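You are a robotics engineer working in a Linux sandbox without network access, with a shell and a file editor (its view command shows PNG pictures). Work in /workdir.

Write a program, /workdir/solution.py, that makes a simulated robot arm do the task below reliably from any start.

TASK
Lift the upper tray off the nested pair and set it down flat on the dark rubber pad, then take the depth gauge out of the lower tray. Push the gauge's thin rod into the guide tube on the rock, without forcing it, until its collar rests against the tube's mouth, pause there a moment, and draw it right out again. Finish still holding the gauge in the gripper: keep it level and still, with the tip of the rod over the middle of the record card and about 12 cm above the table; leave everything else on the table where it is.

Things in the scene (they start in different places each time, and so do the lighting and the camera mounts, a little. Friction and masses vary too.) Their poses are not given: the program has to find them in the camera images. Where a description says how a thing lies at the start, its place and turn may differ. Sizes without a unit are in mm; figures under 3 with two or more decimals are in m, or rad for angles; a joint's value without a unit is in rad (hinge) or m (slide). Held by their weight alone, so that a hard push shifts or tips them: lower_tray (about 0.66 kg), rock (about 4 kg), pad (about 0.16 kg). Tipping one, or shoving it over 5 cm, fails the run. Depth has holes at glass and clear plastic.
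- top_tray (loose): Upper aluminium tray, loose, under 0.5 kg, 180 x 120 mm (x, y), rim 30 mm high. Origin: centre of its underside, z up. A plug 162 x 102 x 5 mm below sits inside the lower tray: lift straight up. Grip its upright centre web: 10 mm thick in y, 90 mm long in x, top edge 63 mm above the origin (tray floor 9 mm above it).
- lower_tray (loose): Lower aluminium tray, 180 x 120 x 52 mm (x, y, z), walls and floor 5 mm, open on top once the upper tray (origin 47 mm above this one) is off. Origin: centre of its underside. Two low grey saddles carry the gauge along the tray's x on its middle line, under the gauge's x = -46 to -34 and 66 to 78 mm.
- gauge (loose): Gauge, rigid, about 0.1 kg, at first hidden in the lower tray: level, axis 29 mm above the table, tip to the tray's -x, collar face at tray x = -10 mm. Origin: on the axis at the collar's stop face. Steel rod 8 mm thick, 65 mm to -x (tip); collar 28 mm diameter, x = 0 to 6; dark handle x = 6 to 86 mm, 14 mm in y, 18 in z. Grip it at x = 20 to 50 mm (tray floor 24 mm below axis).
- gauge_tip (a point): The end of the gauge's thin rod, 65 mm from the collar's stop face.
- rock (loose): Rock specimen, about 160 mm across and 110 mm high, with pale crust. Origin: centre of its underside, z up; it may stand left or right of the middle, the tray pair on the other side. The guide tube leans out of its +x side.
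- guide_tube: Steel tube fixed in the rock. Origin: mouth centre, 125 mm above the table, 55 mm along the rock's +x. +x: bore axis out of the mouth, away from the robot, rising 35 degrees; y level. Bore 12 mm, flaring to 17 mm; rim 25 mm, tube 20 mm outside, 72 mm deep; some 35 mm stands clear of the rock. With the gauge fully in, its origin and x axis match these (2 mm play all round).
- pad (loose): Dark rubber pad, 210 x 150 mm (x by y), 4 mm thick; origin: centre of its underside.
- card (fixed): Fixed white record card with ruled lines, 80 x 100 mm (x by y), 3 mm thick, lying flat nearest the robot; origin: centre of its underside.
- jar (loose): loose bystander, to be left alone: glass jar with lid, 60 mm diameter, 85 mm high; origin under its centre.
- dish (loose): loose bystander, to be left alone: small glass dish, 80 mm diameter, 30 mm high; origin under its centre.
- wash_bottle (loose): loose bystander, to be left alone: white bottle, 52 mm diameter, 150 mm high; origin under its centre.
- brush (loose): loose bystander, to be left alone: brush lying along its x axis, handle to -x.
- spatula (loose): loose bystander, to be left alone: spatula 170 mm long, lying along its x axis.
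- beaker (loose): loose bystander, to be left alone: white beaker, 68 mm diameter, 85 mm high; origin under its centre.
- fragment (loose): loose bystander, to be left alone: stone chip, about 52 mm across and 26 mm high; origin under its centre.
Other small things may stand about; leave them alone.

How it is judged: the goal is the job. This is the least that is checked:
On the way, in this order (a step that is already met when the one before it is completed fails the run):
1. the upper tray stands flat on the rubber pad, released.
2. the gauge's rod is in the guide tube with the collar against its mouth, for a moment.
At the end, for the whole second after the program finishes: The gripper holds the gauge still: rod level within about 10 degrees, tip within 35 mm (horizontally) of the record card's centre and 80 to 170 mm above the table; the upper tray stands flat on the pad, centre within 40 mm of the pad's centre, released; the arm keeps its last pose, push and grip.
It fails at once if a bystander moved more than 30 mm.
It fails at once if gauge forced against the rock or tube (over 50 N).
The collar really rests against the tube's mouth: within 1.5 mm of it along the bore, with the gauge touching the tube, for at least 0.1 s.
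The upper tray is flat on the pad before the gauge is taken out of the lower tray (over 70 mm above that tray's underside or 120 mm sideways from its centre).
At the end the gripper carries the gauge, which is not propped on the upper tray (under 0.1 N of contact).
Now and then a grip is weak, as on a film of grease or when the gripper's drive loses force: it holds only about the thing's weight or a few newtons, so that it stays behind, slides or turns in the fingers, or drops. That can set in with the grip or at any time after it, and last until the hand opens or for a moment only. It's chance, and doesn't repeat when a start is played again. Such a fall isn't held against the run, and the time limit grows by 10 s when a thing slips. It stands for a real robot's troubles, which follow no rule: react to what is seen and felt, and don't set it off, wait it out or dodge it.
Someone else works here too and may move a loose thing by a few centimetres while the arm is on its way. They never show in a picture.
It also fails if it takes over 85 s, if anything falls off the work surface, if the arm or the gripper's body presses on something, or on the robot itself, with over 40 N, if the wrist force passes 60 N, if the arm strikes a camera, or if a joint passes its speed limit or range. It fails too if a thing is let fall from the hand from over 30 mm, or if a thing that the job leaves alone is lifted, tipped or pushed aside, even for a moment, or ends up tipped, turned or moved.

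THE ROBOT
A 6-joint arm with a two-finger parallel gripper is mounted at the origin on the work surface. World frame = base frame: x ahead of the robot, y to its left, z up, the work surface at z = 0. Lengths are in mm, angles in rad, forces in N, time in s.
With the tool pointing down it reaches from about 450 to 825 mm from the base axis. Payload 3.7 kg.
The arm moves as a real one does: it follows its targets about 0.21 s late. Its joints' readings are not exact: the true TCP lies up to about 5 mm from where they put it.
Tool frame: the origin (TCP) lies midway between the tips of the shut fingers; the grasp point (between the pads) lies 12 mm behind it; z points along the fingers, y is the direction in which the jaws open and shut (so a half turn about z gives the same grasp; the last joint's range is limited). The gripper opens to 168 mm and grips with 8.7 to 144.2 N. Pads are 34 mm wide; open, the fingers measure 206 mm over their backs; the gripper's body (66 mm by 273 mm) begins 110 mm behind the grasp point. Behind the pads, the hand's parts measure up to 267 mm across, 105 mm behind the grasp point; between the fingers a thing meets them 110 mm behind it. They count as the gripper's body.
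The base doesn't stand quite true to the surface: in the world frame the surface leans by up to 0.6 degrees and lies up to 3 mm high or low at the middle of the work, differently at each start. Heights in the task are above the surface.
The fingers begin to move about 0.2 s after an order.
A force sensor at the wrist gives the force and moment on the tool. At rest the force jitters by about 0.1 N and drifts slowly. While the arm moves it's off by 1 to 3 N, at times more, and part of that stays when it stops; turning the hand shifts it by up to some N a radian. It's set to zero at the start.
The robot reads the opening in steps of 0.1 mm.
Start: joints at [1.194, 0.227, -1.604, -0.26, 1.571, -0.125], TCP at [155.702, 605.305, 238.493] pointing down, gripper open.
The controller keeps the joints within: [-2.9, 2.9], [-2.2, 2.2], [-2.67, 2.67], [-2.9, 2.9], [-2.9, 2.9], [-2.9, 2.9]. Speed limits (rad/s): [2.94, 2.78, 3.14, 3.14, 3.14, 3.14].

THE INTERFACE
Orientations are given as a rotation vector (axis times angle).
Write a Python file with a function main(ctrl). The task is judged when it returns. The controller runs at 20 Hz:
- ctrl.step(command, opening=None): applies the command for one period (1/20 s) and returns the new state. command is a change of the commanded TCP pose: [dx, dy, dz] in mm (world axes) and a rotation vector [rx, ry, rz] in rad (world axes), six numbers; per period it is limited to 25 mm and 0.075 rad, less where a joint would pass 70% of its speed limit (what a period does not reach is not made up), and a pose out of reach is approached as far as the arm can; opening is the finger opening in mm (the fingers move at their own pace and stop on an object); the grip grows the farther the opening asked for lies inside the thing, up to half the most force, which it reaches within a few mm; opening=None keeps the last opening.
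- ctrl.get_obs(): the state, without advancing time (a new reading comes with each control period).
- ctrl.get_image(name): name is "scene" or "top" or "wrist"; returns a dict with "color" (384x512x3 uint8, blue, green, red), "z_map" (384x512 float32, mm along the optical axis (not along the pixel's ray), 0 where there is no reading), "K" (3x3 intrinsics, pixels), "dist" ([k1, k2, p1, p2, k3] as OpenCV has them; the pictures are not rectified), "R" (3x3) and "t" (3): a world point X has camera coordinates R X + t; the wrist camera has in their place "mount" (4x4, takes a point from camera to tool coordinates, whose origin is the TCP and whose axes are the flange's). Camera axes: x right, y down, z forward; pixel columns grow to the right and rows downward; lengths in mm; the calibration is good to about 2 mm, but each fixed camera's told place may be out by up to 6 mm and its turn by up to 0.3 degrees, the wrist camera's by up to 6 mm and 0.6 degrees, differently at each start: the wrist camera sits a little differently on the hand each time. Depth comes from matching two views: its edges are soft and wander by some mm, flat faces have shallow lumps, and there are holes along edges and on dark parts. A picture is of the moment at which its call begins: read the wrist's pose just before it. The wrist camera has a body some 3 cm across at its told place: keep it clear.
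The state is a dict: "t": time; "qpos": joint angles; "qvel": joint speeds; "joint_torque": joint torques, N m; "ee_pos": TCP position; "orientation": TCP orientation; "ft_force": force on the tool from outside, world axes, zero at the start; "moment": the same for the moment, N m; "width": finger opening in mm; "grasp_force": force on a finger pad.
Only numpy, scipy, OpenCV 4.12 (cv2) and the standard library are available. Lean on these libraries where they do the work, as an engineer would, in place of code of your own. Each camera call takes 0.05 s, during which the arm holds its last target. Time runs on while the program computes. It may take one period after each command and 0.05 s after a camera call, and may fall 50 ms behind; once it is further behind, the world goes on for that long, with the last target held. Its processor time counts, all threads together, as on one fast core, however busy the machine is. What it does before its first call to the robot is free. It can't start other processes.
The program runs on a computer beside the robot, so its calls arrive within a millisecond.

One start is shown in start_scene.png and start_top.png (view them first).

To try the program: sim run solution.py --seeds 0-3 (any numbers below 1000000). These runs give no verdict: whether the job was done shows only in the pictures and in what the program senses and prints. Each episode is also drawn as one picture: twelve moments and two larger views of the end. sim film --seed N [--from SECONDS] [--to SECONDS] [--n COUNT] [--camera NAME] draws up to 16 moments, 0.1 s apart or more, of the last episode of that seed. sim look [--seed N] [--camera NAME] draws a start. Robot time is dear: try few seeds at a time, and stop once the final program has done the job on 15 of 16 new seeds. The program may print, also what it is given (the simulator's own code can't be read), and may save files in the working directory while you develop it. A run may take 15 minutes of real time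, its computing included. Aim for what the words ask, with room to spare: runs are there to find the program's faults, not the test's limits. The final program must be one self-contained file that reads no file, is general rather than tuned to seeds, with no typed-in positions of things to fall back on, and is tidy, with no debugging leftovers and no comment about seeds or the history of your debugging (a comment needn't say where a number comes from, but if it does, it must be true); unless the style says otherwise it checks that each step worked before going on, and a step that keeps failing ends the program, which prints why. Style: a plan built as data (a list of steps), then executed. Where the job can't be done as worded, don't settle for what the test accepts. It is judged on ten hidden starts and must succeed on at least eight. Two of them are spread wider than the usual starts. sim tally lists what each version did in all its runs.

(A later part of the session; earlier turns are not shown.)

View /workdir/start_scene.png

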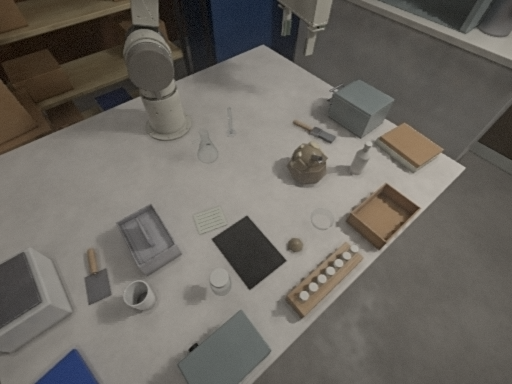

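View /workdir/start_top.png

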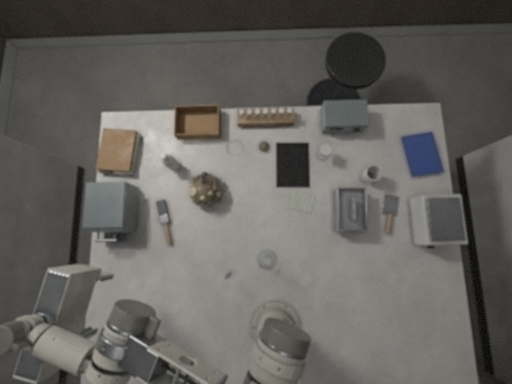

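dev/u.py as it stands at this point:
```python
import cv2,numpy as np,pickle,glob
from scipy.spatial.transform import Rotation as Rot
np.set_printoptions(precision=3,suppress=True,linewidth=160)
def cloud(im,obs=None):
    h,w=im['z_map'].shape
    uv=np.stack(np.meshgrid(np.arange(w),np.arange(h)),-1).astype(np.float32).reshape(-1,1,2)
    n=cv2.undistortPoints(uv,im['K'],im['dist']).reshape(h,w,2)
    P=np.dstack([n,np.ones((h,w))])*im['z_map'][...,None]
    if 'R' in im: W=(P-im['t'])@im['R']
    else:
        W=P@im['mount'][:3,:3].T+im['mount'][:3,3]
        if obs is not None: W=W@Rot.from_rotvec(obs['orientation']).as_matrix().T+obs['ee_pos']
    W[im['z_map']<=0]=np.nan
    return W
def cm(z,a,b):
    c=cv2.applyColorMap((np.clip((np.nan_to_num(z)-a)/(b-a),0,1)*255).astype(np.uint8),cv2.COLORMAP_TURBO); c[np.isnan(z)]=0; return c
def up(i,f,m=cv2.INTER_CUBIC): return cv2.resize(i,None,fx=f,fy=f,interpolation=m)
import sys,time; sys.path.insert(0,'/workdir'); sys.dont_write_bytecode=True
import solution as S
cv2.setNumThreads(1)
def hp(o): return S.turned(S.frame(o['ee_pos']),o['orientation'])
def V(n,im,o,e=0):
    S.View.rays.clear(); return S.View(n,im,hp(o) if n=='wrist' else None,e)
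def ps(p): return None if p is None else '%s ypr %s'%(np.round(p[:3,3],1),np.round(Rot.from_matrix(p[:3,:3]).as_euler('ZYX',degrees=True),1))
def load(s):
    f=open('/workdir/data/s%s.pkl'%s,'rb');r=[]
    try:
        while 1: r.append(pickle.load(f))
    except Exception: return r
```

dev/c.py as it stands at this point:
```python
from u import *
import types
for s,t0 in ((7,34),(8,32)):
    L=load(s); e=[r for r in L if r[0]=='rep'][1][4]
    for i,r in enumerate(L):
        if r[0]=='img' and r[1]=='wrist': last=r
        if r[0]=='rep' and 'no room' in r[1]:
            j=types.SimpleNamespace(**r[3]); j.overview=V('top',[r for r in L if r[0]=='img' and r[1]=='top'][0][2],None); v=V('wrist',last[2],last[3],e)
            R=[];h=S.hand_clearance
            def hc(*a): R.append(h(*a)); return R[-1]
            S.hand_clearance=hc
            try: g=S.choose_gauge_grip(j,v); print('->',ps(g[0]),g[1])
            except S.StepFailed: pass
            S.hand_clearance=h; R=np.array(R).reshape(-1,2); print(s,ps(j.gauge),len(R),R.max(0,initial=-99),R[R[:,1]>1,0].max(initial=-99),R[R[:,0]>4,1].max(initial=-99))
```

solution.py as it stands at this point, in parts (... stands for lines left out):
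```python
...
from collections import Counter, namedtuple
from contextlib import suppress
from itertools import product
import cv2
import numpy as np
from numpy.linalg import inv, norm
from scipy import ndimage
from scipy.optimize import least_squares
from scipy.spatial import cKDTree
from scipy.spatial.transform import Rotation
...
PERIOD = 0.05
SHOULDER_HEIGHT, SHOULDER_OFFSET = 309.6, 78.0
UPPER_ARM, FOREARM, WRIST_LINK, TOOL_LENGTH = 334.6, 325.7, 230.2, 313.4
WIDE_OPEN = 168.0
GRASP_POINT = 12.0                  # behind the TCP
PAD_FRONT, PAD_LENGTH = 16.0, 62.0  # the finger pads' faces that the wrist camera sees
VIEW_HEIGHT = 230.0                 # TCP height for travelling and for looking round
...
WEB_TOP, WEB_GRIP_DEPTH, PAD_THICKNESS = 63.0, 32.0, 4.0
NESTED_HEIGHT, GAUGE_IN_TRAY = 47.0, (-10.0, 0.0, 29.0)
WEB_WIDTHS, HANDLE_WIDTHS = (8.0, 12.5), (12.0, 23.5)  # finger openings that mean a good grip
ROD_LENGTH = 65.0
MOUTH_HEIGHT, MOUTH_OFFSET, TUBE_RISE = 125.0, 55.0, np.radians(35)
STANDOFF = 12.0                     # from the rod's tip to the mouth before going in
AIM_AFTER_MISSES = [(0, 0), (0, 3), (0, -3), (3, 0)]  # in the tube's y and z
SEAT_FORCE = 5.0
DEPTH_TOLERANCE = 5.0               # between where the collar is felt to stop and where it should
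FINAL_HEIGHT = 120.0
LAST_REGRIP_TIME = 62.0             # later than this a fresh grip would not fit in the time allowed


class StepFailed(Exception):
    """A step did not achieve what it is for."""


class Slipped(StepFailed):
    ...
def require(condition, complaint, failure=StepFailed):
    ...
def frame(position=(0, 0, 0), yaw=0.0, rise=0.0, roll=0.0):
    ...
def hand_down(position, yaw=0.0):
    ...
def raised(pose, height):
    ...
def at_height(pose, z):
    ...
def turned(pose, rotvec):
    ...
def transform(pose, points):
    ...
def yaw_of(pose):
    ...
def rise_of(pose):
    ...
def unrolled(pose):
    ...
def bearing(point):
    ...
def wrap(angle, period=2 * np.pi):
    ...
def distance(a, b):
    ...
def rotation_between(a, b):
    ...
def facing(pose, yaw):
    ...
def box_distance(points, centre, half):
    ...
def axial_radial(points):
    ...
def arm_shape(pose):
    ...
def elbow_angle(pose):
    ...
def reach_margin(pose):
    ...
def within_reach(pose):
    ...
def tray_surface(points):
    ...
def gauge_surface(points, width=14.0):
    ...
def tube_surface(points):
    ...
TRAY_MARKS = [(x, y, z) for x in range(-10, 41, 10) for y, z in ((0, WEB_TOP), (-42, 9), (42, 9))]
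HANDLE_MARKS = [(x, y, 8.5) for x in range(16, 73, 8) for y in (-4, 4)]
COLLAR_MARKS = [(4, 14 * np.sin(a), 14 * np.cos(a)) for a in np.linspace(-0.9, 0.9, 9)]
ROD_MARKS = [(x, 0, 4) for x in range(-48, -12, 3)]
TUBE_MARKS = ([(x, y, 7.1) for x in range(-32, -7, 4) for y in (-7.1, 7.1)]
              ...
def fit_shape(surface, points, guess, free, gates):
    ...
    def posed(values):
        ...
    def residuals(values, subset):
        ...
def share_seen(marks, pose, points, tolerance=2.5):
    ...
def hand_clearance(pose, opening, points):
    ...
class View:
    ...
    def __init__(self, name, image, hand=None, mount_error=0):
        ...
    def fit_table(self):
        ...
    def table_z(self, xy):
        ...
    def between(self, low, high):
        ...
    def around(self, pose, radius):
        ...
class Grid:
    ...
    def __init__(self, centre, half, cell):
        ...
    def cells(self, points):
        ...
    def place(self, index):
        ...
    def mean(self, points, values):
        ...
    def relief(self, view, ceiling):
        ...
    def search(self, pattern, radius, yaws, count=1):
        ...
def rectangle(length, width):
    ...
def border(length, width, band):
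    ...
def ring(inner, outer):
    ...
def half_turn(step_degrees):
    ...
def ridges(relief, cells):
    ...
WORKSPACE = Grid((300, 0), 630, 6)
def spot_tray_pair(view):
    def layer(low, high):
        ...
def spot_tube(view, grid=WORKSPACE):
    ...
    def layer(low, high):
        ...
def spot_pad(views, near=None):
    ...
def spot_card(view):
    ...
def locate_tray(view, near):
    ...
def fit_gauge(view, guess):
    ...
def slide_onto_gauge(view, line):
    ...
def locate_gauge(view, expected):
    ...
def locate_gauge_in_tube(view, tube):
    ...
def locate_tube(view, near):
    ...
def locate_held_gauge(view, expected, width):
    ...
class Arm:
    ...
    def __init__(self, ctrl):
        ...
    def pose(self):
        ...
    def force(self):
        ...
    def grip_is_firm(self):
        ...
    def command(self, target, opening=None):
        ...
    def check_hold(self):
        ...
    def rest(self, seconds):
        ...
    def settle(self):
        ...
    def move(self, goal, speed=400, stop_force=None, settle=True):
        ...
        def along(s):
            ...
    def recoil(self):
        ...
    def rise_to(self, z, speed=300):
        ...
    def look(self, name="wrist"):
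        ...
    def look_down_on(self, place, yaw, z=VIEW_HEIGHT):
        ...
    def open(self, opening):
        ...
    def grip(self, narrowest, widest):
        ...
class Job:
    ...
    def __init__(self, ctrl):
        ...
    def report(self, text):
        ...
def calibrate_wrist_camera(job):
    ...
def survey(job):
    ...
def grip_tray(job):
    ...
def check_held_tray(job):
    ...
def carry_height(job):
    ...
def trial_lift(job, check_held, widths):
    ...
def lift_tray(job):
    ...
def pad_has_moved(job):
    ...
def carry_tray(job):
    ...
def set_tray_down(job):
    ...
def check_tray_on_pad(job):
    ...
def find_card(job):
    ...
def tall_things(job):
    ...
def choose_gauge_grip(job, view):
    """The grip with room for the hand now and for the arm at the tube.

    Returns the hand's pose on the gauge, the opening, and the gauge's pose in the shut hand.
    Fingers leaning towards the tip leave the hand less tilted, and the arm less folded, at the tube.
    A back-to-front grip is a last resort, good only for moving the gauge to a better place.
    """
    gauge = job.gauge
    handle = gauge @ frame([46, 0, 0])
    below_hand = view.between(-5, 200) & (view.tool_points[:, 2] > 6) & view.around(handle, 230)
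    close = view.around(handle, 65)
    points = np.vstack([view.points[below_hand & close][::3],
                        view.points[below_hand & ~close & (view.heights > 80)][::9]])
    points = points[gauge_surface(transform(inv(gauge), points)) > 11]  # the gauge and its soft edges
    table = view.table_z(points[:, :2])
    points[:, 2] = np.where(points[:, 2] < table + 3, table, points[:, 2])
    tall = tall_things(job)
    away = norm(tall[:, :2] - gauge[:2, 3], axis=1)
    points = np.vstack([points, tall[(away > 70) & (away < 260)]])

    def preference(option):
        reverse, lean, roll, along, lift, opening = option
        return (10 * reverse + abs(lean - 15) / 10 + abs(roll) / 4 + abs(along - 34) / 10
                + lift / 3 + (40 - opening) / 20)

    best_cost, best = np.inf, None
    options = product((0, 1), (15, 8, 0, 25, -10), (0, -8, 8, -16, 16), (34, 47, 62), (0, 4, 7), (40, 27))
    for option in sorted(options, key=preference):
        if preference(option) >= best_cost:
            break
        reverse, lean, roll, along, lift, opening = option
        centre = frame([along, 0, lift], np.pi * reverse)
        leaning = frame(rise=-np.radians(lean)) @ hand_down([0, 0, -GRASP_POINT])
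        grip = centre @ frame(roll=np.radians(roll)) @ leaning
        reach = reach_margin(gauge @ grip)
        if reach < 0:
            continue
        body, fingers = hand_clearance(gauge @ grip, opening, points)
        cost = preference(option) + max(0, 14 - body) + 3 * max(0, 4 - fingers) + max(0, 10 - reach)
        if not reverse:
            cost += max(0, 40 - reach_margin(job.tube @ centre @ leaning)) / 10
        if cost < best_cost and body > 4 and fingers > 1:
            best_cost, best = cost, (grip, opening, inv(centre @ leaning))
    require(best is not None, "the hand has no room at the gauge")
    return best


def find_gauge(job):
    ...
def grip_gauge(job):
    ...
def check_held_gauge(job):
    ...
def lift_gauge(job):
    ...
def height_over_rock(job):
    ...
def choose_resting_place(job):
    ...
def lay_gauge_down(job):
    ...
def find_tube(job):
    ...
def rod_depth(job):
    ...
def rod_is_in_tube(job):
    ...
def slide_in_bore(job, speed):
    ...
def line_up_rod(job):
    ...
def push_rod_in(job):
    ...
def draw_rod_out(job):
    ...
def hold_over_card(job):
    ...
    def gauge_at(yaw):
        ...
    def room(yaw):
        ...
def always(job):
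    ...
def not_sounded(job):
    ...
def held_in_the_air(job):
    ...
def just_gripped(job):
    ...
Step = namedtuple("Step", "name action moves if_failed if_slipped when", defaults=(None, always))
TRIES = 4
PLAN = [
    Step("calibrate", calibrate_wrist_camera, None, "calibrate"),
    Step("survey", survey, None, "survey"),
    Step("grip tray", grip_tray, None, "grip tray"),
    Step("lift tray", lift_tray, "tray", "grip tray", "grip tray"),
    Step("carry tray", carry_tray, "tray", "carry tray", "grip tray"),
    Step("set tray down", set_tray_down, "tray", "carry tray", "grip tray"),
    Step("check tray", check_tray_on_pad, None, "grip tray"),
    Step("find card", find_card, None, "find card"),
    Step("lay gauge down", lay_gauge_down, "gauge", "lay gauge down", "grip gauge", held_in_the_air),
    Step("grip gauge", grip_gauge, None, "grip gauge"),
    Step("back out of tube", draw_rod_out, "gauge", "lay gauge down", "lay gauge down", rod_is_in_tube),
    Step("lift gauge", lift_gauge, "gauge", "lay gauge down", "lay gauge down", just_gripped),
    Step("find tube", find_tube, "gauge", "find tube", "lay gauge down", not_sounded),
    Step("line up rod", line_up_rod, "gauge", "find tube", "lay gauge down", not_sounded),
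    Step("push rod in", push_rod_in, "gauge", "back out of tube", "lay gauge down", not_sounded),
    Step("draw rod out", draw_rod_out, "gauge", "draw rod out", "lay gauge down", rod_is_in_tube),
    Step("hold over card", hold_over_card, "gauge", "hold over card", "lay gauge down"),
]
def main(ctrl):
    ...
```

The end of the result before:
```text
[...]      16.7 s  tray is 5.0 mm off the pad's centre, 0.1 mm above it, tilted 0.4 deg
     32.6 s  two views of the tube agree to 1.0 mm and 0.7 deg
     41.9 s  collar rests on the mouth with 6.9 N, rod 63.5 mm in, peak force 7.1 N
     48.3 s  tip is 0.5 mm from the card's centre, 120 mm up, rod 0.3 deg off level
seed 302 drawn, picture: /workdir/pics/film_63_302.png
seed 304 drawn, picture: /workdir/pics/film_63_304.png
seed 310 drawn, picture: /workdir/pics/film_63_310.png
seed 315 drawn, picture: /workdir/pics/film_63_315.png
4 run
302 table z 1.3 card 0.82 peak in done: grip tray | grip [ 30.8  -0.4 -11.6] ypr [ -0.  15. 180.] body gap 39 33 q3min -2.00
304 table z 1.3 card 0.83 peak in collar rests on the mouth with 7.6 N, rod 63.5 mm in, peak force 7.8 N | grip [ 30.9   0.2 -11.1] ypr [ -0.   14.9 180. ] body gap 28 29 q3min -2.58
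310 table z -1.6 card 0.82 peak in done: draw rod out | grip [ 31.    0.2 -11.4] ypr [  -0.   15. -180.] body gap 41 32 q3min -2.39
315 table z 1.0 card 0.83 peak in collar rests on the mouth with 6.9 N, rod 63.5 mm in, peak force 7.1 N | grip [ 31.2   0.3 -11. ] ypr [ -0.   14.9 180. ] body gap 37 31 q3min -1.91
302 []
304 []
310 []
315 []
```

```bash
cd /workdir/dev; cat > c.py <<'E'
from u import *
import types
L=load(304); e=[r for r in L if r[0]=='rep'][1][4]
o=min((r[3] for r in L if r[0]=='step'),key=lambda o:o['qpos'][2]); print(o['t'],o['qpos'],S.arm_shape(hp(o)))
j=types.SimpleNamespace(**[r for r in L if r[0]=='rep' and r[1]=='done: grip gauge'][0][3]); j.overview=V('top',[r for r in L if r[0]=='img' and r[1]=='top'][0][2],None)
im=[r for r in L if r[0]=='img' and 'find_gauge' in r[4]][0]; v=V('wrist',im[2],im[3],e); print(ps(j.tube))
h=S.hand_clearance
def hc(p,op,pts):
    r=h(p,op,pts); g=np.linalg.inv(j.gauge)@p
    if abs(g[2,1])<.01 and op==40 and len(sys.argv)>1: print(ps(g),np.round(r,1),round(S.reach_margin(p)),round(S.reach_margin(j.tube@g)))
    return r
S.hand_clearance=hc; print('->',ps(S.choose_gauge_grip(j,v)[0]))
S.hand_clearance=h; j.tube=S.frame([-40,20,0])@j.tube; g=S.choose_gauge_grip(j,v)[0]; print('closer ->',ps(g),S.reach_margin(j.tube@g))
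E
python3 c.py v
```

```text
40.2083 [-0.695  0.094 -2.581 -1.44   1.688 -0.323] (np.float64(177.78468470949556), np.float64(42.15793250121777), np.float64(0.32264513428995706))
[ 420.9 -212.3  123.4] ypr [-24.2 -35.   -0. ]
[ 30.9  -0.  -11.6] ypr [  0.  15. 180.] [27.9  7.1] 191 -4
[ 32.3  -0.  -11.9] ypr [  0.   8. 180.] [43.   8.7] 223 -28
[ 28.9   0.  -10.9] ypr [  0.  25. 180.] [2.6 5.2] 142 38
[ 43.9   0.  -11.6] ypr [  0.  15. 180.] [15.3  7. ] 182 7
[30.9 -0.  -7.6] ypr [  0.  15. 180.] [28.9 11. ] 191 -6
[ 34.   0. -12.] ypr [  0.   0. 180.] [58.8  9.8] 222 -49
[ 45.3  -0.  -11.9] ypr [  0.   8. 180.] [30.3  7. ] 213 -17
[32.3  0.  -7.9] ypr [  0.   8. 180.] [43.8 12.7] 222 -30
[ 41.9   0.  -10.9] ypr [  0.  25. 180.] [-9.2  5.3] 132 49
[28.9 -0.  -6.9] ypr [  0.  25. 180.] [4.3 9.1] 141 36
[30.9 -0.  -4.6] ypr [  0.  15. 180.] [29.7 13.9] 190 -8
[ 36.1   0.  -11.8] ypr [  0. -10. 180.] [77.3  7.7] 189 -67
[43.9 -0.  -7.6] ypr [  0.  15. 180.] [16.4  9.4] 181 5
[ 58.9   0.  -11.6] ypr [  0.  15. 180.] [0.8 0.8] 170 20
[ 47.  -0. -12.] ypr [  0.   0. 180.] [46.3  7.1] 231 -38
[34.  0. -8.] ypr [  0.   0. 180.] [59.5 13.8] 222 -52
[32.3  0.  -4.9] ypr [  0.   8. 180.] [44.6 14.3] 222 -32
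[45.3  0.  -7.9] ypr [  0.   8. 180.] [31.5  9.1] 213 -19
[28.9  0.  -3.9] ypr [  0.  25. 180.] [ 5.6 11.9] 141 34
[ 60.3   0.  -11.9] ypr [  0.   8. 180.] [16.1  0.8] 203 -4
[41.9  0.  -6.9] ypr [  0.  25. 180.] [-7.5  9.2] 131 47
[43.9  0.  -4.6] ypr [  0.  15. 180.] [17.1 11.2] 181 3
[ 56.9   0.  -10.9] ypr [  0.  25. 180.] [-22.6   0.8] 120 61
[ 49.1  -0.  -11.8] ypr [  0. -10. 180.] [65.   6.3] 198 -56
[36.1  0.  -7.8] ypr [  0. -10. 180.] [78.2 11.5] 189 -70
[34. -0. -5.] ypr [  0.   0. 180.] [60.1 14.3] 222 -54
[58.9 -0.  -7.6] ypr [  0.  15. 180.] [1.9 1.8] 170 17
[47. -0. -8.] ypr [  0.   0. 180.] [46.9  8.2] 231 -41
[ 62.  -0. -12.] ypr [  0.   0. 180.] [31.8  1.8] 236 -25
[45.3 -0.  -4.9] ypr [  0.   8. 180.] [31.9 10.1] 213 -21
-> [ 30.9   0.  -11.6] ypr [  0.  15. 180.]
closer -> [ 30.9   0.  -11.6] ypr [  0.  15. 180.] -49.52924814254514
```

```bash
cd /workdir; python3 - <<'E'
s=open('solution.py').read()
def rep(a,b):
    global s
    assert s.count(a)==1,(s.count(a),a); s=s.replace(a,b)
rep("            cost += max(0, 40 - reach_margin(job.tube @ centre @ leaning)) / 10\n","""            reach_at_tube = reach_margin(job.tube @ centre @ leaning)
            cost += max(0, 40 - reach_at_tube) / 10 + max(0, -reach_at_tube) / 2
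""")
rep("    options = product((0, 1), (15, 8, 0, 25, -10), (0, -8, 8, -16, 16), (34, 47, 62), (0, 4, 7), (40, 27))","""    leans, rolls = (15, 8, 0, 20, 25, -10), (0, -8, 8, -16, 16)  # degrees
    options = product((0, 1), leans, rolls, (34, 47, 62), (0, 4, 7), (40, 27))""")
open('solution.py','w').write(s)
E
(cd dev; python3 c.py); sim run solution.py --seeds 1000-1007 | tee dev/f1.txt | grep -v "done: \|off by"
```

```text
40.2083 [-0.695  0.094 -2.581 -1.44   1.688 -0.323] (np.float64(177.78468470949556), np.float64(42.15793250121777), np.float64(0.32264513428995706))
[ 420.9 -212.3  123.4] ypr [-24.2 -35.   -0. ]
-> [ 29.9   0.  -11.3] ypr [  0.  20. 180.]
closer -> [ 37.1  -0.  -11.6] ypr [180.  15. 180.] -121.60573193402288
seed 1000: ran (49.44 s, 0.94 s of it while the program computed)
  peaks (forces smoothed over 0.04 s; joint_speed as a share of its limit): {'wrist_N': 7.1, 'joint_speed': 0.35}; upsets: ['pad was moved 30 mm at 2.8 s']
  printed:
      9.2 s  the pad has moved by 28 mm
     16.9 s  tray is 4.7 mm off the pad's centre, -0.1 mm above it, tilted 1.2 deg
     32.4 s  two views of the tube agree to 0.3 mm and 0.4 deg
     41.8 s  collar rests on the mouth with 7.1 N, rod 64.1 mm in, peak force 7.2 N
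     48.1 s  tip is 0.2 mm from the card's centre, 120 mm up, rod 0.2 deg off level
seed 1001: ran (50.3 s, 1.55 s of it while the program computed)
  peaks (forces smoothed over 0.04 s; joint_speed as a share of its limit): {'wrist_N': 6.61, 'joint_speed': 0.36}; upsets: ['pad was moved 31 mm at 9.4 s']
  printed:
     10.8 s  the pad has moved by 32 mm
     17.9 s  tray is 4.1 mm off the pad's centre, 0.0 mm above it, tilted 0.6 deg
     32.4 s  two views of the tube agree to 0.3 mm and 0.7 deg
     41.7 s  collar rests on the mouth with 6.9 N, rod 63.6 mm in, peak force 7.1 N
     48.4 s  tip is 0.1 mm from the card's centre, 120 mm up, rod 0.0 deg off level
seed 1002: ran (50.94 s, 1.04 s of it while the program computed)
  peaks (forces smoothed over 0.04 s; joint_speed as a share of its limit): {'wrist_N': 6.64, 'joint_speed': 0.37}
  printed:
     18.9 s  tray is 5.3 mm off the pad's centre, 0.0 mm above it, tilted 0.5 deg
     34.3 s  two views of the tube agree to 0.9 mm and 0.2 deg
     43.5 s  collar rests on the mouth with 6.7 N, rod 63.1 mm in, peak force 6.9 N
     49.6 s  tip is 1.1 mm from the card's centre, 120 mm up, rod -0.0 deg off level
seed 1003: ran (47.98 s, 0.93 s of it while the program computed)
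  peaks (forces smoothed over 0.04 s; joint_speed as a share of its limit): {'wrist_N': 6.31, 'joint_speed': 0.33}; upsets: ['pad was moved 34 mm at 8.3 s']
  printed:
     10.0 s  the pad has moved by 33 mm
     17.1 s  tray is 6.9 mm off the pad's centre, 0.0 mm above it, tilted 0.8 deg
     31.2 s  two views of the tube agree to 0.9 mm and 3.1 deg
     40.5 s  collar rests on the mouth with 6.8 N, rod 63.8 mm in, peak force 7.0 N
     46.6 s  tip is 0.3 mm from the card's centre, 120 mm up, rod 0.1 deg off level
seed 1004: ran (50.17 s, 0.92 s of it while the program computed)
  peaks (forces smoothed over 0.04 s; joint_speed as a share of its limit): {'wrist_N': 6.65, 'joint_speed': 0.32}; upsets: ['pad was moved 32 mm at 9.0 s']
  printed:
     10.6 s  the pad has moved by 30 mm
     17.7 s  tray is 2.7 mm off the pad's centre, 0.0 mm above it, tilted 0.3 deg
     32.9 s  two views of the tube agree to 0.3 mm and 1.9 deg
     42.1 s  collar rests on the mouth with 7.1 N, rod 62.9 mm in, peak force 7.3 N
     48.8 s  tip is 0.2 mm from the card's centre, 120 mm up, rod -0.1 deg off level
seed 1005: ran (75.63 s, 1.07 s of it while the program computed)
  peaks (forces smoothed over 0.04 s; joint_speed as a share of its limit): {'wrist_N': 4.09, 'joint_speed': 0.49}
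  printed:
     16.6 s  tray is 5.8 mm off the pad's centre, -0.1 mm above it, tilted 0.8 deg
     31.4 s  two views of the tube agree to 0.6 mm and 0.9 deg
     42.5 s  collar rests on the mouth with 2.1 N, rod 64.3 mm in, peak force 2.6 N
     42.5 s  FAILED: push rod in: the grip gave way under the push
     56.9 s  FAILED: hold over card: the grip has gone weak
     74.3 s  tip is 0.6 mm from the card's centre, 121 mm up, rod -0.1 deg off level
seed 1006: ran (50.11 s, 1.01 s of it while the program computed)
  peaks (forces smoothed over 0.04 s; joint_speed as a share of its limit): {'wrist_N': 6.59, 'joint_speed': 0.43}; upsets: ['pad was moved 27 mm at 6.7 s']
  printed:
      8.7 s  the pad has moved by 27 mm
     16.6 s  tray is 6.6 mm off the pad's centre, 0.1 mm above it, tilted 1.1 deg
     33.2 s  two views of the tube agree to 0.6 mm and 0.3 deg
     42.6 s  collar rests on the mouth with 6.5 N, rod 64.0 mm in, peak force 6.7 N
     48.8 s  tip is 0.2 mm from the card's centre, 120 mm up, rod 0.1 deg off level
seed 1007: ran (50.53 s, 0.92 s of it while the program computed)
  peaks (forces smoothed over 0.04 s; joint_speed as a share of its limit): {'wrist_N': 6.98, 'joint_speed': 0.33}; upsets: ['pad was moved 19 mm at 2.5 s']
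  printed:
      8.9 s  the pad has moved by 21 mm
     17.3 s  tray is 5.7 mm off the pad's centre, 0.0 mm above it, tilted 0.7 deg
     33.0 s  two views of the tube agree to 1.6 mm and 2.5 deg
     42.5 s  collar rests on the mouth with 7.0 N, rod 64.1 mm in, peak force 7.2 N
     49.2 s  tip is 0.3 mm from the card's centre, 120 mm up, rod 0.0 deg off level
seed 1000 drawn, picture: /workdir/pics/film_71_1000.png
seed 1001 drawn, picture: /workdir/pics/film_71_1001.png
seed 1002 drawn, picture: /workdir/pics/film_71_1002.png
seed 1003 drawn, picture: /workdir/pics/film_71_1003.png
seed 1004 drawn, picture: /workdir/pics/film_71_1004.png
seed 1005 drawn, picture: /workdir/pics/film_71_1005.png
seed 1006 drawn, picture: /workdir/pics/film_71_1006.png
seed 1007 drawn, picture: /workdir/pics/film_71_1007.png
8 run
```

```bash
cd /workdir; python3 - <<'E'
s=open('solution.py').read()
def rep(a,b):
    global s
    assert s.count(a)==1,(s.count(a),a); s=s.replace(a,b)
i=s.index("        cost = preference(option) + max(0, 14"); j=s.index("        if cost < best_cost")
s=s[:i]+'''        grip_at_tube = hand_down([34, 0, -GRASP_POINT]) if reverse else centre @ leaning
        reach_at_tube = reach_margin(job.tube @ grip_at_tube)
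        cost = (preference(option) + max(0, 14 - body) + 3 * max(0, 4 - fingers) + max(0, 10 - reach)
                + max(0, 40 - reach_at_tube) / 10 + max(0, -reach_at_tube) / 2)
'''+s[j:]
rep("LAST_REGRIP_TIME = 62.0             # later than this a fresh grip would not fit in the time allowed","LAST_REGRIP_TIME = 60.0             # later than this a fresh grip may not fit in the time allowed")
open('solution.py','w').write(s)
E
(cd dev; python3 c.py); sim run solution.py --seeds 2000-2007 | tee dev/f2.txt | grep -v "done: \|off by\|agree\|has moved"
```

View /workdir/pics/film_71_1005.png

```text
40.2083 [-0.695  0.094 -2.581 -1.44   1.688 -0.323] (np.float64(177.78468470949556), np.float64(42.15793250121777), np.float64(0.32264513428995706))
[ 420.9 -212.3  123.4] ypr [-24.2 -35.   -0. ]
-> [ 29.9   0.  -11.3] ypr [  0.  20. 180.]
closer -> [28.9  1.5 -6.8] ypr [   3.7   24.7 -171.2] -6.100668640653453
seed 2000: ran (48.78 s, 1.08 s of it while the program computed)
  peaks (forces smoothed over 0.04 s; joint_speed as a share of its limit): {'wrist_N': 7.35, 'joint_speed': 0.43}; upsets: ['pad was moved 18 mm at 2.9 s']
  printed:
     17.2 s  tray is 4.7 mm off the pad's centre, 0.1 mm above it, tilted 0.7 deg
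     41.4 s  collar rests on the mouth with 7.6 N, rod 63.8 mm in, peak force 8.1 N
     47.4 s  tip is 1.2 mm from the card's centre, 120 mm up, rod 0.2 deg off level
seed 2001: ran (52.08 s, 1.02 s of it while the program computed)
  peaks (forces smoothed over 0.04 s; joint_speed as a share of its limit): {'wrist_N': 13.54, 'joint_speed': 0.33}
  printed:
     18.9 s  tray is 7.4 mm off the pad's centre, 0.2 mm above it, tilted 0.2 deg
     43.6 s  collar rests on the mouth with 6.7 N, rod 63.1 mm in, peak force 7.1 N
     50.7 s  tip is 0.7 mm from the card's centre, 120 mm up, rod 0.0 deg off level
seed 2002: ran (53.07 s, 1.02 s of it while the program computed)
  peaks (forces smoothed over 0.04 s; joint_speed as a share of its limit): {'wrist_N': 6.55, 'joint_speed': 0.4}
  printed:
     18.7 s  tray is 4.4 mm off the pad's centre, 0.1 mm above it, tilted 0.3 deg
     45.8 s  collar rests on the mouth with 6.6 N, rod 63.7 mm in, peak force 6.9 N
     51.7 s  tip is 0.6 mm from the card's centre, 120 mm up, rod 0.0 deg off level
seed 2003: ran (49.54 s, 0.89 s of it while the program computed)
  peaks (forces smoothed over 0.04 s; joint_speed as a share of its limit): {'wrist_N': 6.91, 'joint_speed': 0.41}
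  printed:
     17.7 s  tray is 7.8 mm off the pad's centre, 0.0 mm above it, tilted 0.5 deg
     42.2 s  collar rests on the mouth with 7.2 N, rod 63.2 mm in, peak force 7.3 N
     48.2 s  tip is 1.2 mm from the card's centre, 120 mm up, rod -0.1 deg off level
seed 2004: ran (48.38 s, 0.93 s of it while the program computed)
  peaks (forces smoothed over 0.04 s; joint_speed as a share of its limit): {'wrist_N': 7.38, 'joint_speed': 0.41}; upsets: ['pad was moved 35 mm at 2.7 s']
  printed:
     17.1 s  tray is 3.9 mm off the pad's centre, 0.0 mm above it, tilted 0.4 deg
     40.4 s  collar rests on the mouth with 7.2 N, rod 63.8 mm in, peak force 7.8 N
     47.0 s  tip is 1.0 mm from the card's centre, 120 mm up, rod 0.0 deg off level
seed 2005: ran (48.33 s, 0.88 s of it while the program computed)
  peaks (forces smoothed over 0.04 s; joint_speed as a share of its limit): {'wrist_N': 6.52, 'joint_speed': 0.44}; upsets: ['pad was moved 27 mm at 8.8 s']
  printed:
     16.5 s  tray is 5.8 mm off the pad's centre, 0.1 mm above it, tilted 0.9 deg
     41.0 s  collar rests on the mouth with 6.8 N, rod 63.7 mm in, peak force 7.1 N
     47.0 s  tip is 0.4 mm from the card's centre, 120 mm up, rod 0.1 deg off level
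seed 2006: ran (48.27 s, 1.02 s of it while the program computed)
  peaks (forces smoothed over 0.04 s; joint_speed as a share of its limit): {'wrist_N': 7.27, 'joint_speed': 0.51}; upsets: ['pad was moved 24 mm at 5.6 s']
  printed:
     16.1 s  tray is 0.7 mm off the pad's centre, -0.0 mm above it, tilted 0.3 deg
     40.1 s  collar rests on the mouth with 7.4 N, rod 63.2 mm in, peak force 7.9 N
     46.9 s  tip is 0.5 mm from the card's centre, 121 mm up, rod 0.1 deg off level
seed 2007: ran (51.43 s, 1.48 s of it while the program computed)
  peaks (forces smoothed over 0.04 s; joint_speed as a share of its limit): {'wrist_N': 6.63, 'joint_speed': 0.35}; upsets: ['pad was moved 34 mm at 3.0 s']
  printed:
     18.5 s  tray is 7.1 mm off the pad's centre, 0.1 mm above it, tilted 0.5 deg
     43.4 s  collar rests on the mouth with 6.8 N, rod 63.5 mm in, peak force 7.0 N
     50.1 s  tip is 0.8 mm from the card's centre, 120 mm up, rod 0.0 deg off level
seed 2000 drawn, picture: /workdir/pics/film_79_2000.png
seed 2001 drawn, picture: /workdir/pics/film_79_2001.png
seed 2002 drawn, picture: /workdir/pics/film_79_2002.png
seed 2003 drawn, picture: /workdir/pics/film_79_2003.png
seed 2004 drawn, picture: /workdir/pics/film_79_2004.png
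seed 2005 drawn, picture: /workdir/pics/film_79_2005.png
seed 2006 drawn, picture: /workdir/pics/film_79_2006.png
seed 2007 drawn, picture: /workdir/pics/film_79_2007.png
8 run
```

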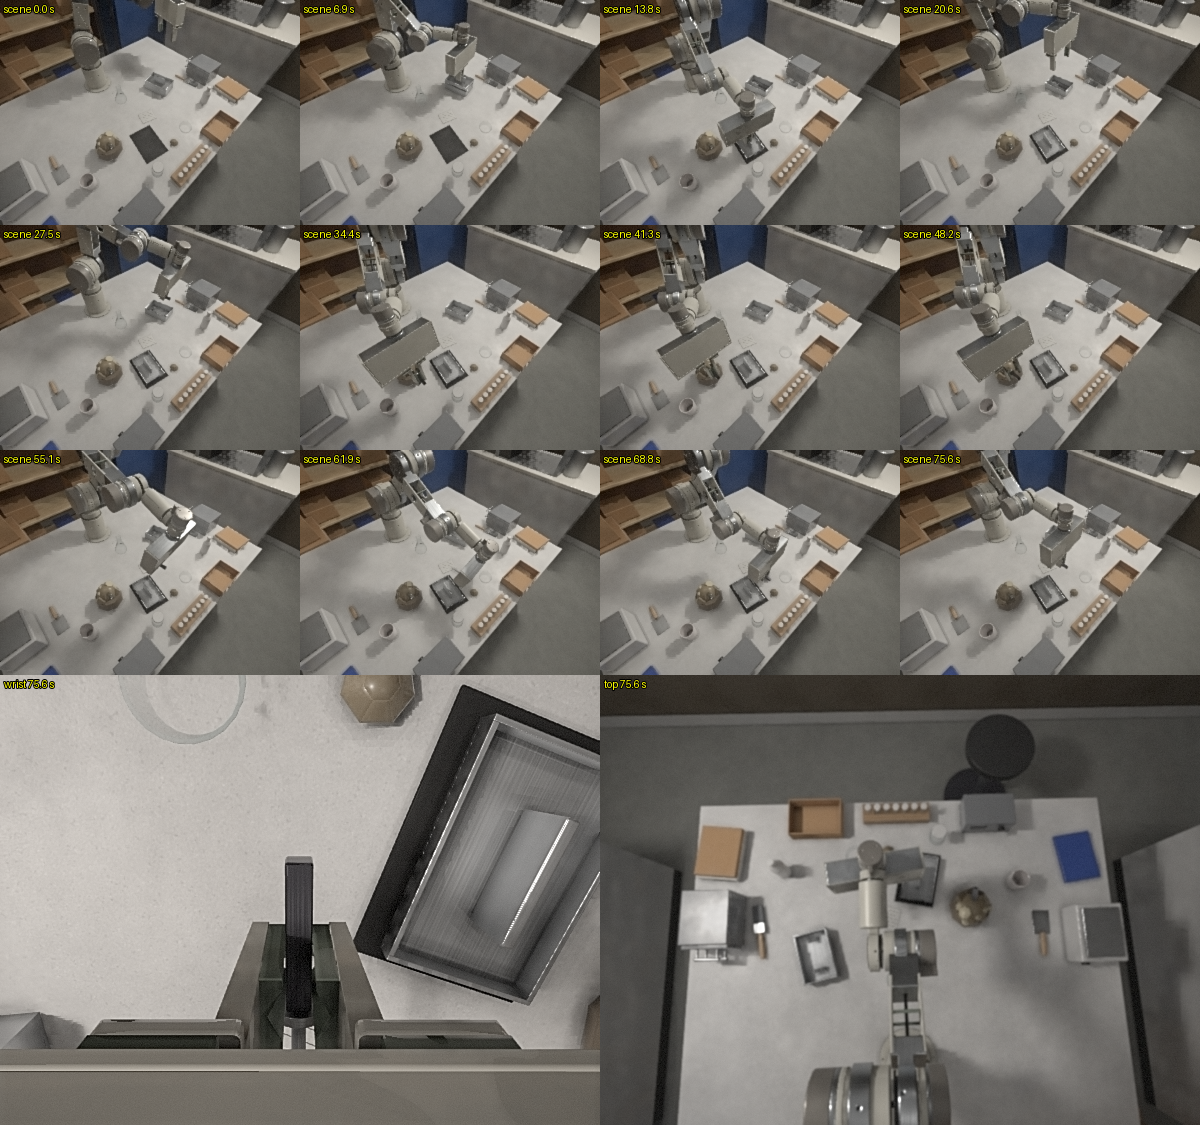

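```bash
cd /workdir; sim run solution.py --seeds 2008-2015 | tee dev/f3.txt | grep -v "done: \|off by\|agree\|has moved\|drawn"; sim tally | tail -12; python3 - <<'E'
import cv2,glob,numpy as np
R=[]
for s in range(2000,2016):
    f=cv2.imread(glob.glob('pics/film_*_%d.png'%s)[0])
    R.append(np.hstack([f[:225,:300],f[450:675,900:],cv2.resize(f[675:,:600],(300,225),interpolation=cv2.INTER_AREA)]))
cv2.imwrite('pics/a.png',np.vstack([np.hstack(R[i:i+2]) for i in range(0,16,2)]))
E
grep -n "#" solution.py | grep -v -- "----"; grep -nic "seed\|pickle\|debug" solution.py
```

View /workdir/pics/a.png

```text
seed 2008: ran (51.06 s, 0.96 s of it while the program computed)
  peaks (forces smoothed over 0.04 s; joint_speed as a share of its limit): {'wrist_N': 6.61, 'joint_speed': 0.34}
  printed:
     18.1 s  tray is 2.3 mm off the pad's centre, 0.1 mm above it, tilted 0.1 deg
     42.7 s  collar rests on the mouth with 7.0 N, rod 63.7 mm in, peak force 7.4 N
     49.7 s  tip is 0.3 mm from the card's centre, 120 mm up, rod 0.0 deg off level
seed 2009: ran (51.28 s, 1.13 s of it while the program computed)
  peaks (forces smoothed over 0.04 s; joint_speed as a share of its limit): {'wrist_N': 6.64, 'joint_speed': 0.36}; upsets: ['pad was moved 31 mm at 9.1 s']
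  printed:
     17.5 s  tray is 8.6 mm off the pad's centre, -0.1 mm above it, tilted 0.9 deg
     42.3 s  collar rests on the mouth with 6.8 N, rod 63.1 mm in, peak force 7.0 N
     49.9 s  tip is 0.2 mm from the card's centre, 120 mm up, rod 0.1 deg off level
seed 2010: ran (48.09 s, 0.94 s of it while the program computed)
  peaks (forces smoothed over 0.04 s; joint_speed as a share of its limit): {'wrist_N': 6.39, 'joint_speed': 0.35}
  printed:
     15.2 s  tray is 5.9 mm off the pad's centre, 0.0 mm above it, tilted 0.9 deg
     39.7 s  collar rests on the mouth with 6.6 N, rod 63.8 mm in, peak force 6.8 N
     46.7 s  tip is 0.1 mm from the card's centre, 120 mm up, rod 0.1 deg off level
seed 2011: ran (52.64 s, 0.99 s of it while the program computed)
  peaks (forces smoothed over 0.04 s; joint_speed as a share of its limit): {'wrist_N': 6.81, 'joint_speed': 0.36}; upsets: ['pad was moved 30 mm at 11.5 s']
  printed:
     20.1 s  tray is 4.0 mm off the pad's centre, 0.0 mm above it, tilted 0.4 deg
     44.5 s  collar rests on the mouth with 6.8 N, rod 63.4 mm in, peak force 7.3 N
     51.3 s  tip is 0.9 mm from the card's centre, 120 mm up, rod 0.1 deg off level
seed 2012: ran (47.33 s, 0.93 s of it while the program computed)
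  peaks (forces smoothed over 0.04 s; joint_speed as a share of its limit): {'wrist_N': 7.85, 'joint_speed': 0.3}
  printed:
     16.0 s  tray is 9.1 mm off the pad's centre, 0.1 mm above it, tilted 0.3 deg
     39.5 s  collar rests on the mouth with 7.6 N, rod 63.5 mm in, peak force 8.6 N
     46.0 s  tip is 0.2 mm from the card's centre, 121 mm up, rod -0.0 deg off level
seed 2013: ran (51.3 s, 1.0 s of it while the program computed)
  peaks (forces smoothed over 0.04 s; joint_speed as a share of its limit): {'wrist_N': 7.7, 'joint_speed': 0.35}; upsets: ['pad was moved 24 mm at 2.6 s']
  printed:
     18.2 s  tray is 3.6 mm off the pad's centre, 0.1 mm above it, tilted 0.6 deg
     43.0 s  collar rests on the mouth with 7.5 N, rod 63.7 mm in, peak force 8.5 N
     50.0 s  tip is 0.3 mm from the card's centre, 120 mm up, rod -0.1 deg off level
seed 2014: ran (48.11 s, 0.91 s of it while the program computed)
  peaks (forces smoothed over 0.04 s; joint_speed as a share of its limit): {'wrist_N': 6.87, 'joint_speed': 0.5}; upsets: ['pad was moved 28 mm at 8.2 s']
  printed:
     16.7 s  tray is 8.9 mm off the pad's centre, 0.1 mm above it, tilted 0.7 deg
     40.9 s  collar rests on the mouth with 7.0 N, rod 64.0 mm in, peak force 7.2 N
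     46.8 s  tip is 0.4 mm from the card's centre, 121 mm up, rod 0.0 deg off level
seed 2015: ran (50.33 s, 0.97 s of it while the program computed)
  peaks (forces smoothed over 0.04 s; joint_speed as a share of its limit): {'wrist_N': 6.77, 'joint_speed': 0.36}; upsets: ['pad was moved 31 mm at 10.4 s']
  printed:
     18.7 s  tray is 10.0 mm off the pad's centre, 0.1 mm above it, tilted 0.2 deg
     42.5 s  collar rests on the mouth with 6.8 N, rod 63.6 mm in, peak force 7.0 N
     49.0 s  tip is 1.0 mm from the card's centre, 120 mm up, rod 0.1 deg off level
8 run
version 6, dev/logged.py: 1 runs, on seeds 4; peak wrist force 7 N, highest fall 23 mm, largest shift of a thing to be left alone 0 mm
version 7, dev/logged.py: 1 runs, on seeds 5; peak wrist force 7 N, highest fall 116 mm, largest shift of a thing to be left alone 0 mm
version 8, dev/logged.py: 8 runs, on seeds 100-107; peak wrist force 12 N, highest fall 0 mm, largest shift of a thing to be left alone 0 mm
version 9, dev/logged.py: 1 runs, on seeds 6; peak wrist force 48 N, highest fall 0 mm, largest shift of a thing to be left alone 0 mm
version 10, dev/logged.py: 2 runs, on seeds 7-8; peak wrist force 63 N, highest fall 57 mm, largest shift of a thing to be left alone 39 mm
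version 11, dev/logged.py: 2 runs, on seeds 7-8; peak wrist force 15 N, highest fall 48 mm, largest shift of a thing to be left alone 1 mm
version 12, dev/logged.py: 2 runs, on seeds 7,9; peak wrist force 31 N, highest fall 43 mm, largest shift of a thing to be left alone 4 mm
version 13, dev/logged.py: 1 runs, on seeds 11; peak wrist force 11 N, highest fall 22 mm, largest shift of a thing to be left alone 0 mm
version 14, dev/logged.py: 30 runs, on seeds 300-329; peak wrist force 0 N, highest fall 0 mm, largest shift of a thing to be left alone 0 mm
version 15, dev/logged.py: 4 runs, on seeds 302,304,310,315; peak wrist force 8 N, highest fall 0 mm, largest shift of a thing to be left alone 0 mm
version 16, solution.py: 8 runs, on seeds 1000-1007; peak wrist force 7 N, highest fall 2 mm, largest shift of a thing to be left alone 0 mm
version 17, solution.py as it stands: 16 runs, on seeds 2000-2015; peak wrist force 14 N, highest fall 0 mm, largest shift of a thing to be left alone 0 mm
20:# The robot.
25:GRASP_POINT = 12.0                  # behind the TCP
26:PAD_FRONT, PAD_LENGTH = 16.0, 62.0  # the finger pads' faces that the wrist camera sees
27:VIEW_HEIGHT = 230.0                 # TCP height for travelling and for looking round
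29:# The job.
32:WEB_WIDTHS, HANDLE_WIDTHS = (8.0, 12.5), (12.0, 23.5)  # finger openings that mean a good grip
35:STANDOFF = 12.0                     # from the rod's tip to the mouth before going in
36:AIM_AFTER_MISSES = [(0, 0), (0, 3), (0, -3), (3, 0)]  # in the tube's y and z
38:DEPTH_TOLERANCE = 5.0               # between where the collar is felt to stop and where it should
40:LAST_REGRIP_TIME = 60.0             # later than this a fresh grip may not fit in the time allowed
191:# Points of each shape that a view from above should show.
606:            self.target = self.pose  # the controller has cut a command short
695:        self.overview = None    # the top camera's view at the start
697:        self.gripped_at = None  # the hand's pose when it last closed on the gauge
698:        self.held = None        # pose of the held thing in the tool frame
699:        self.unloaded = None    # the force reading with nothing touched
700:        self.misses = 0         # pushes that did not bring the collar to the mouth
701:        self.sounded = False    # the collar has rested on the tube's mouth
892:    points = points[gauge_surface(transform(inv(gauge), points)) > 11]  # the gauge and its soft edges
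905:    leans, rolls = (15, 8, 0, 20, 25, -10), (0, -8, 8, -16, 16)  # degrees
1050:        with suppress(StepFailed):  # the arm may hide the rock
1210:# moves: the thing in the hand, whose last place is noted if the step fails.
1211:# if_failed, if_slipped: the step to carry on from. when: whether the step is needed.
0
```

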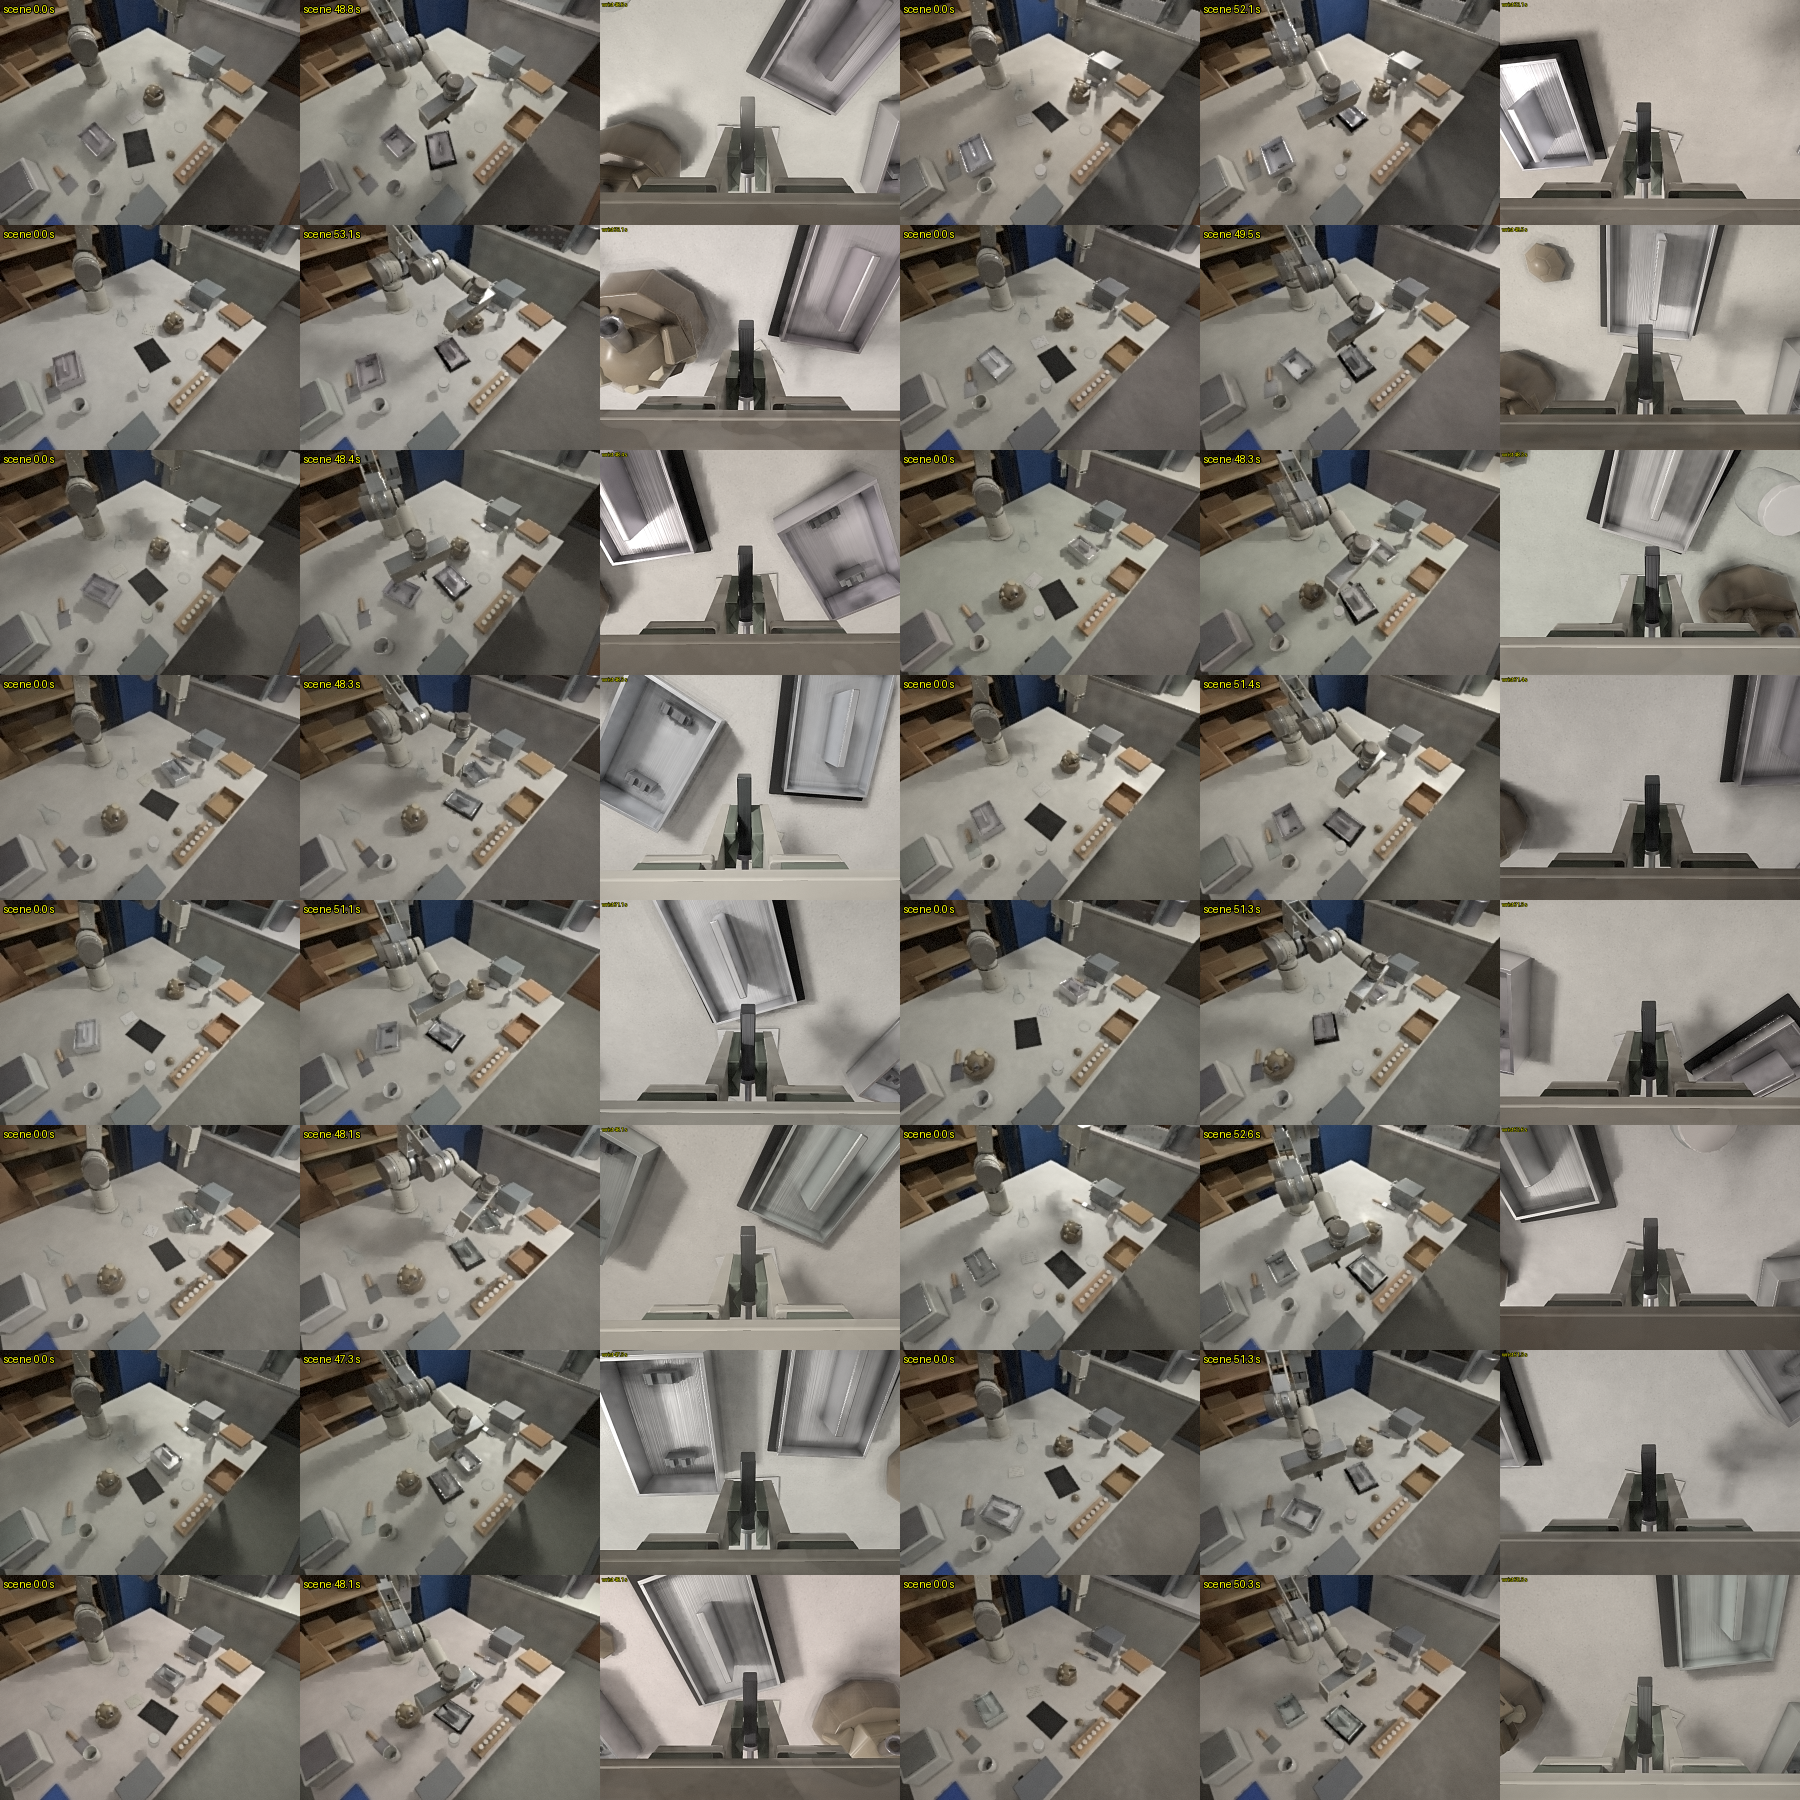

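```bash
cd /workdir; sim tally | head -7; cat dev/f2.txt dev/f3.txt | grep -c "FAILED\|closing again"; cat dev/f2.txt dev/f3.txt | grep -c "pad was moved"
```

```text
versions 1-5: 11 runs
version 6, dev/logged.py: 1 runs, on seeds 4; peak wrist force 7 N, highest fall 23 mm, largest shift of a thing to be left alone 0 mm
version 7, dev/logged.py: 1 runs, on seeds 5; peak wrist force 7 N, highest fall 116 mm, largest shift of a thing to be left alone 0 mm
version 8, dev/logged.py: 8 runs, on seeds 100-107; peak wrist force 12 N, highest fall 0 mm, largest shift of a thing to be left alone 0 mm
version 9, dev/logged.py: 1 runs, on seeds 6; peak wrist force 48 N, highest fall 0 mm, largest shift of a thing to be left alone 0 mm
version 10, dev/logged.py: 2 runs, on seeds 7-8; peak wrist force 63 N, highest fall 57 mm, largest shift of a thing to be left alone 39 mm
version 11, dev/logged.py: 2 runs, on seeds 7-8; peak wrist force 15 N, highest fall 48 mm, largest shift of a thing to be left alone 1 mm
0
10
```

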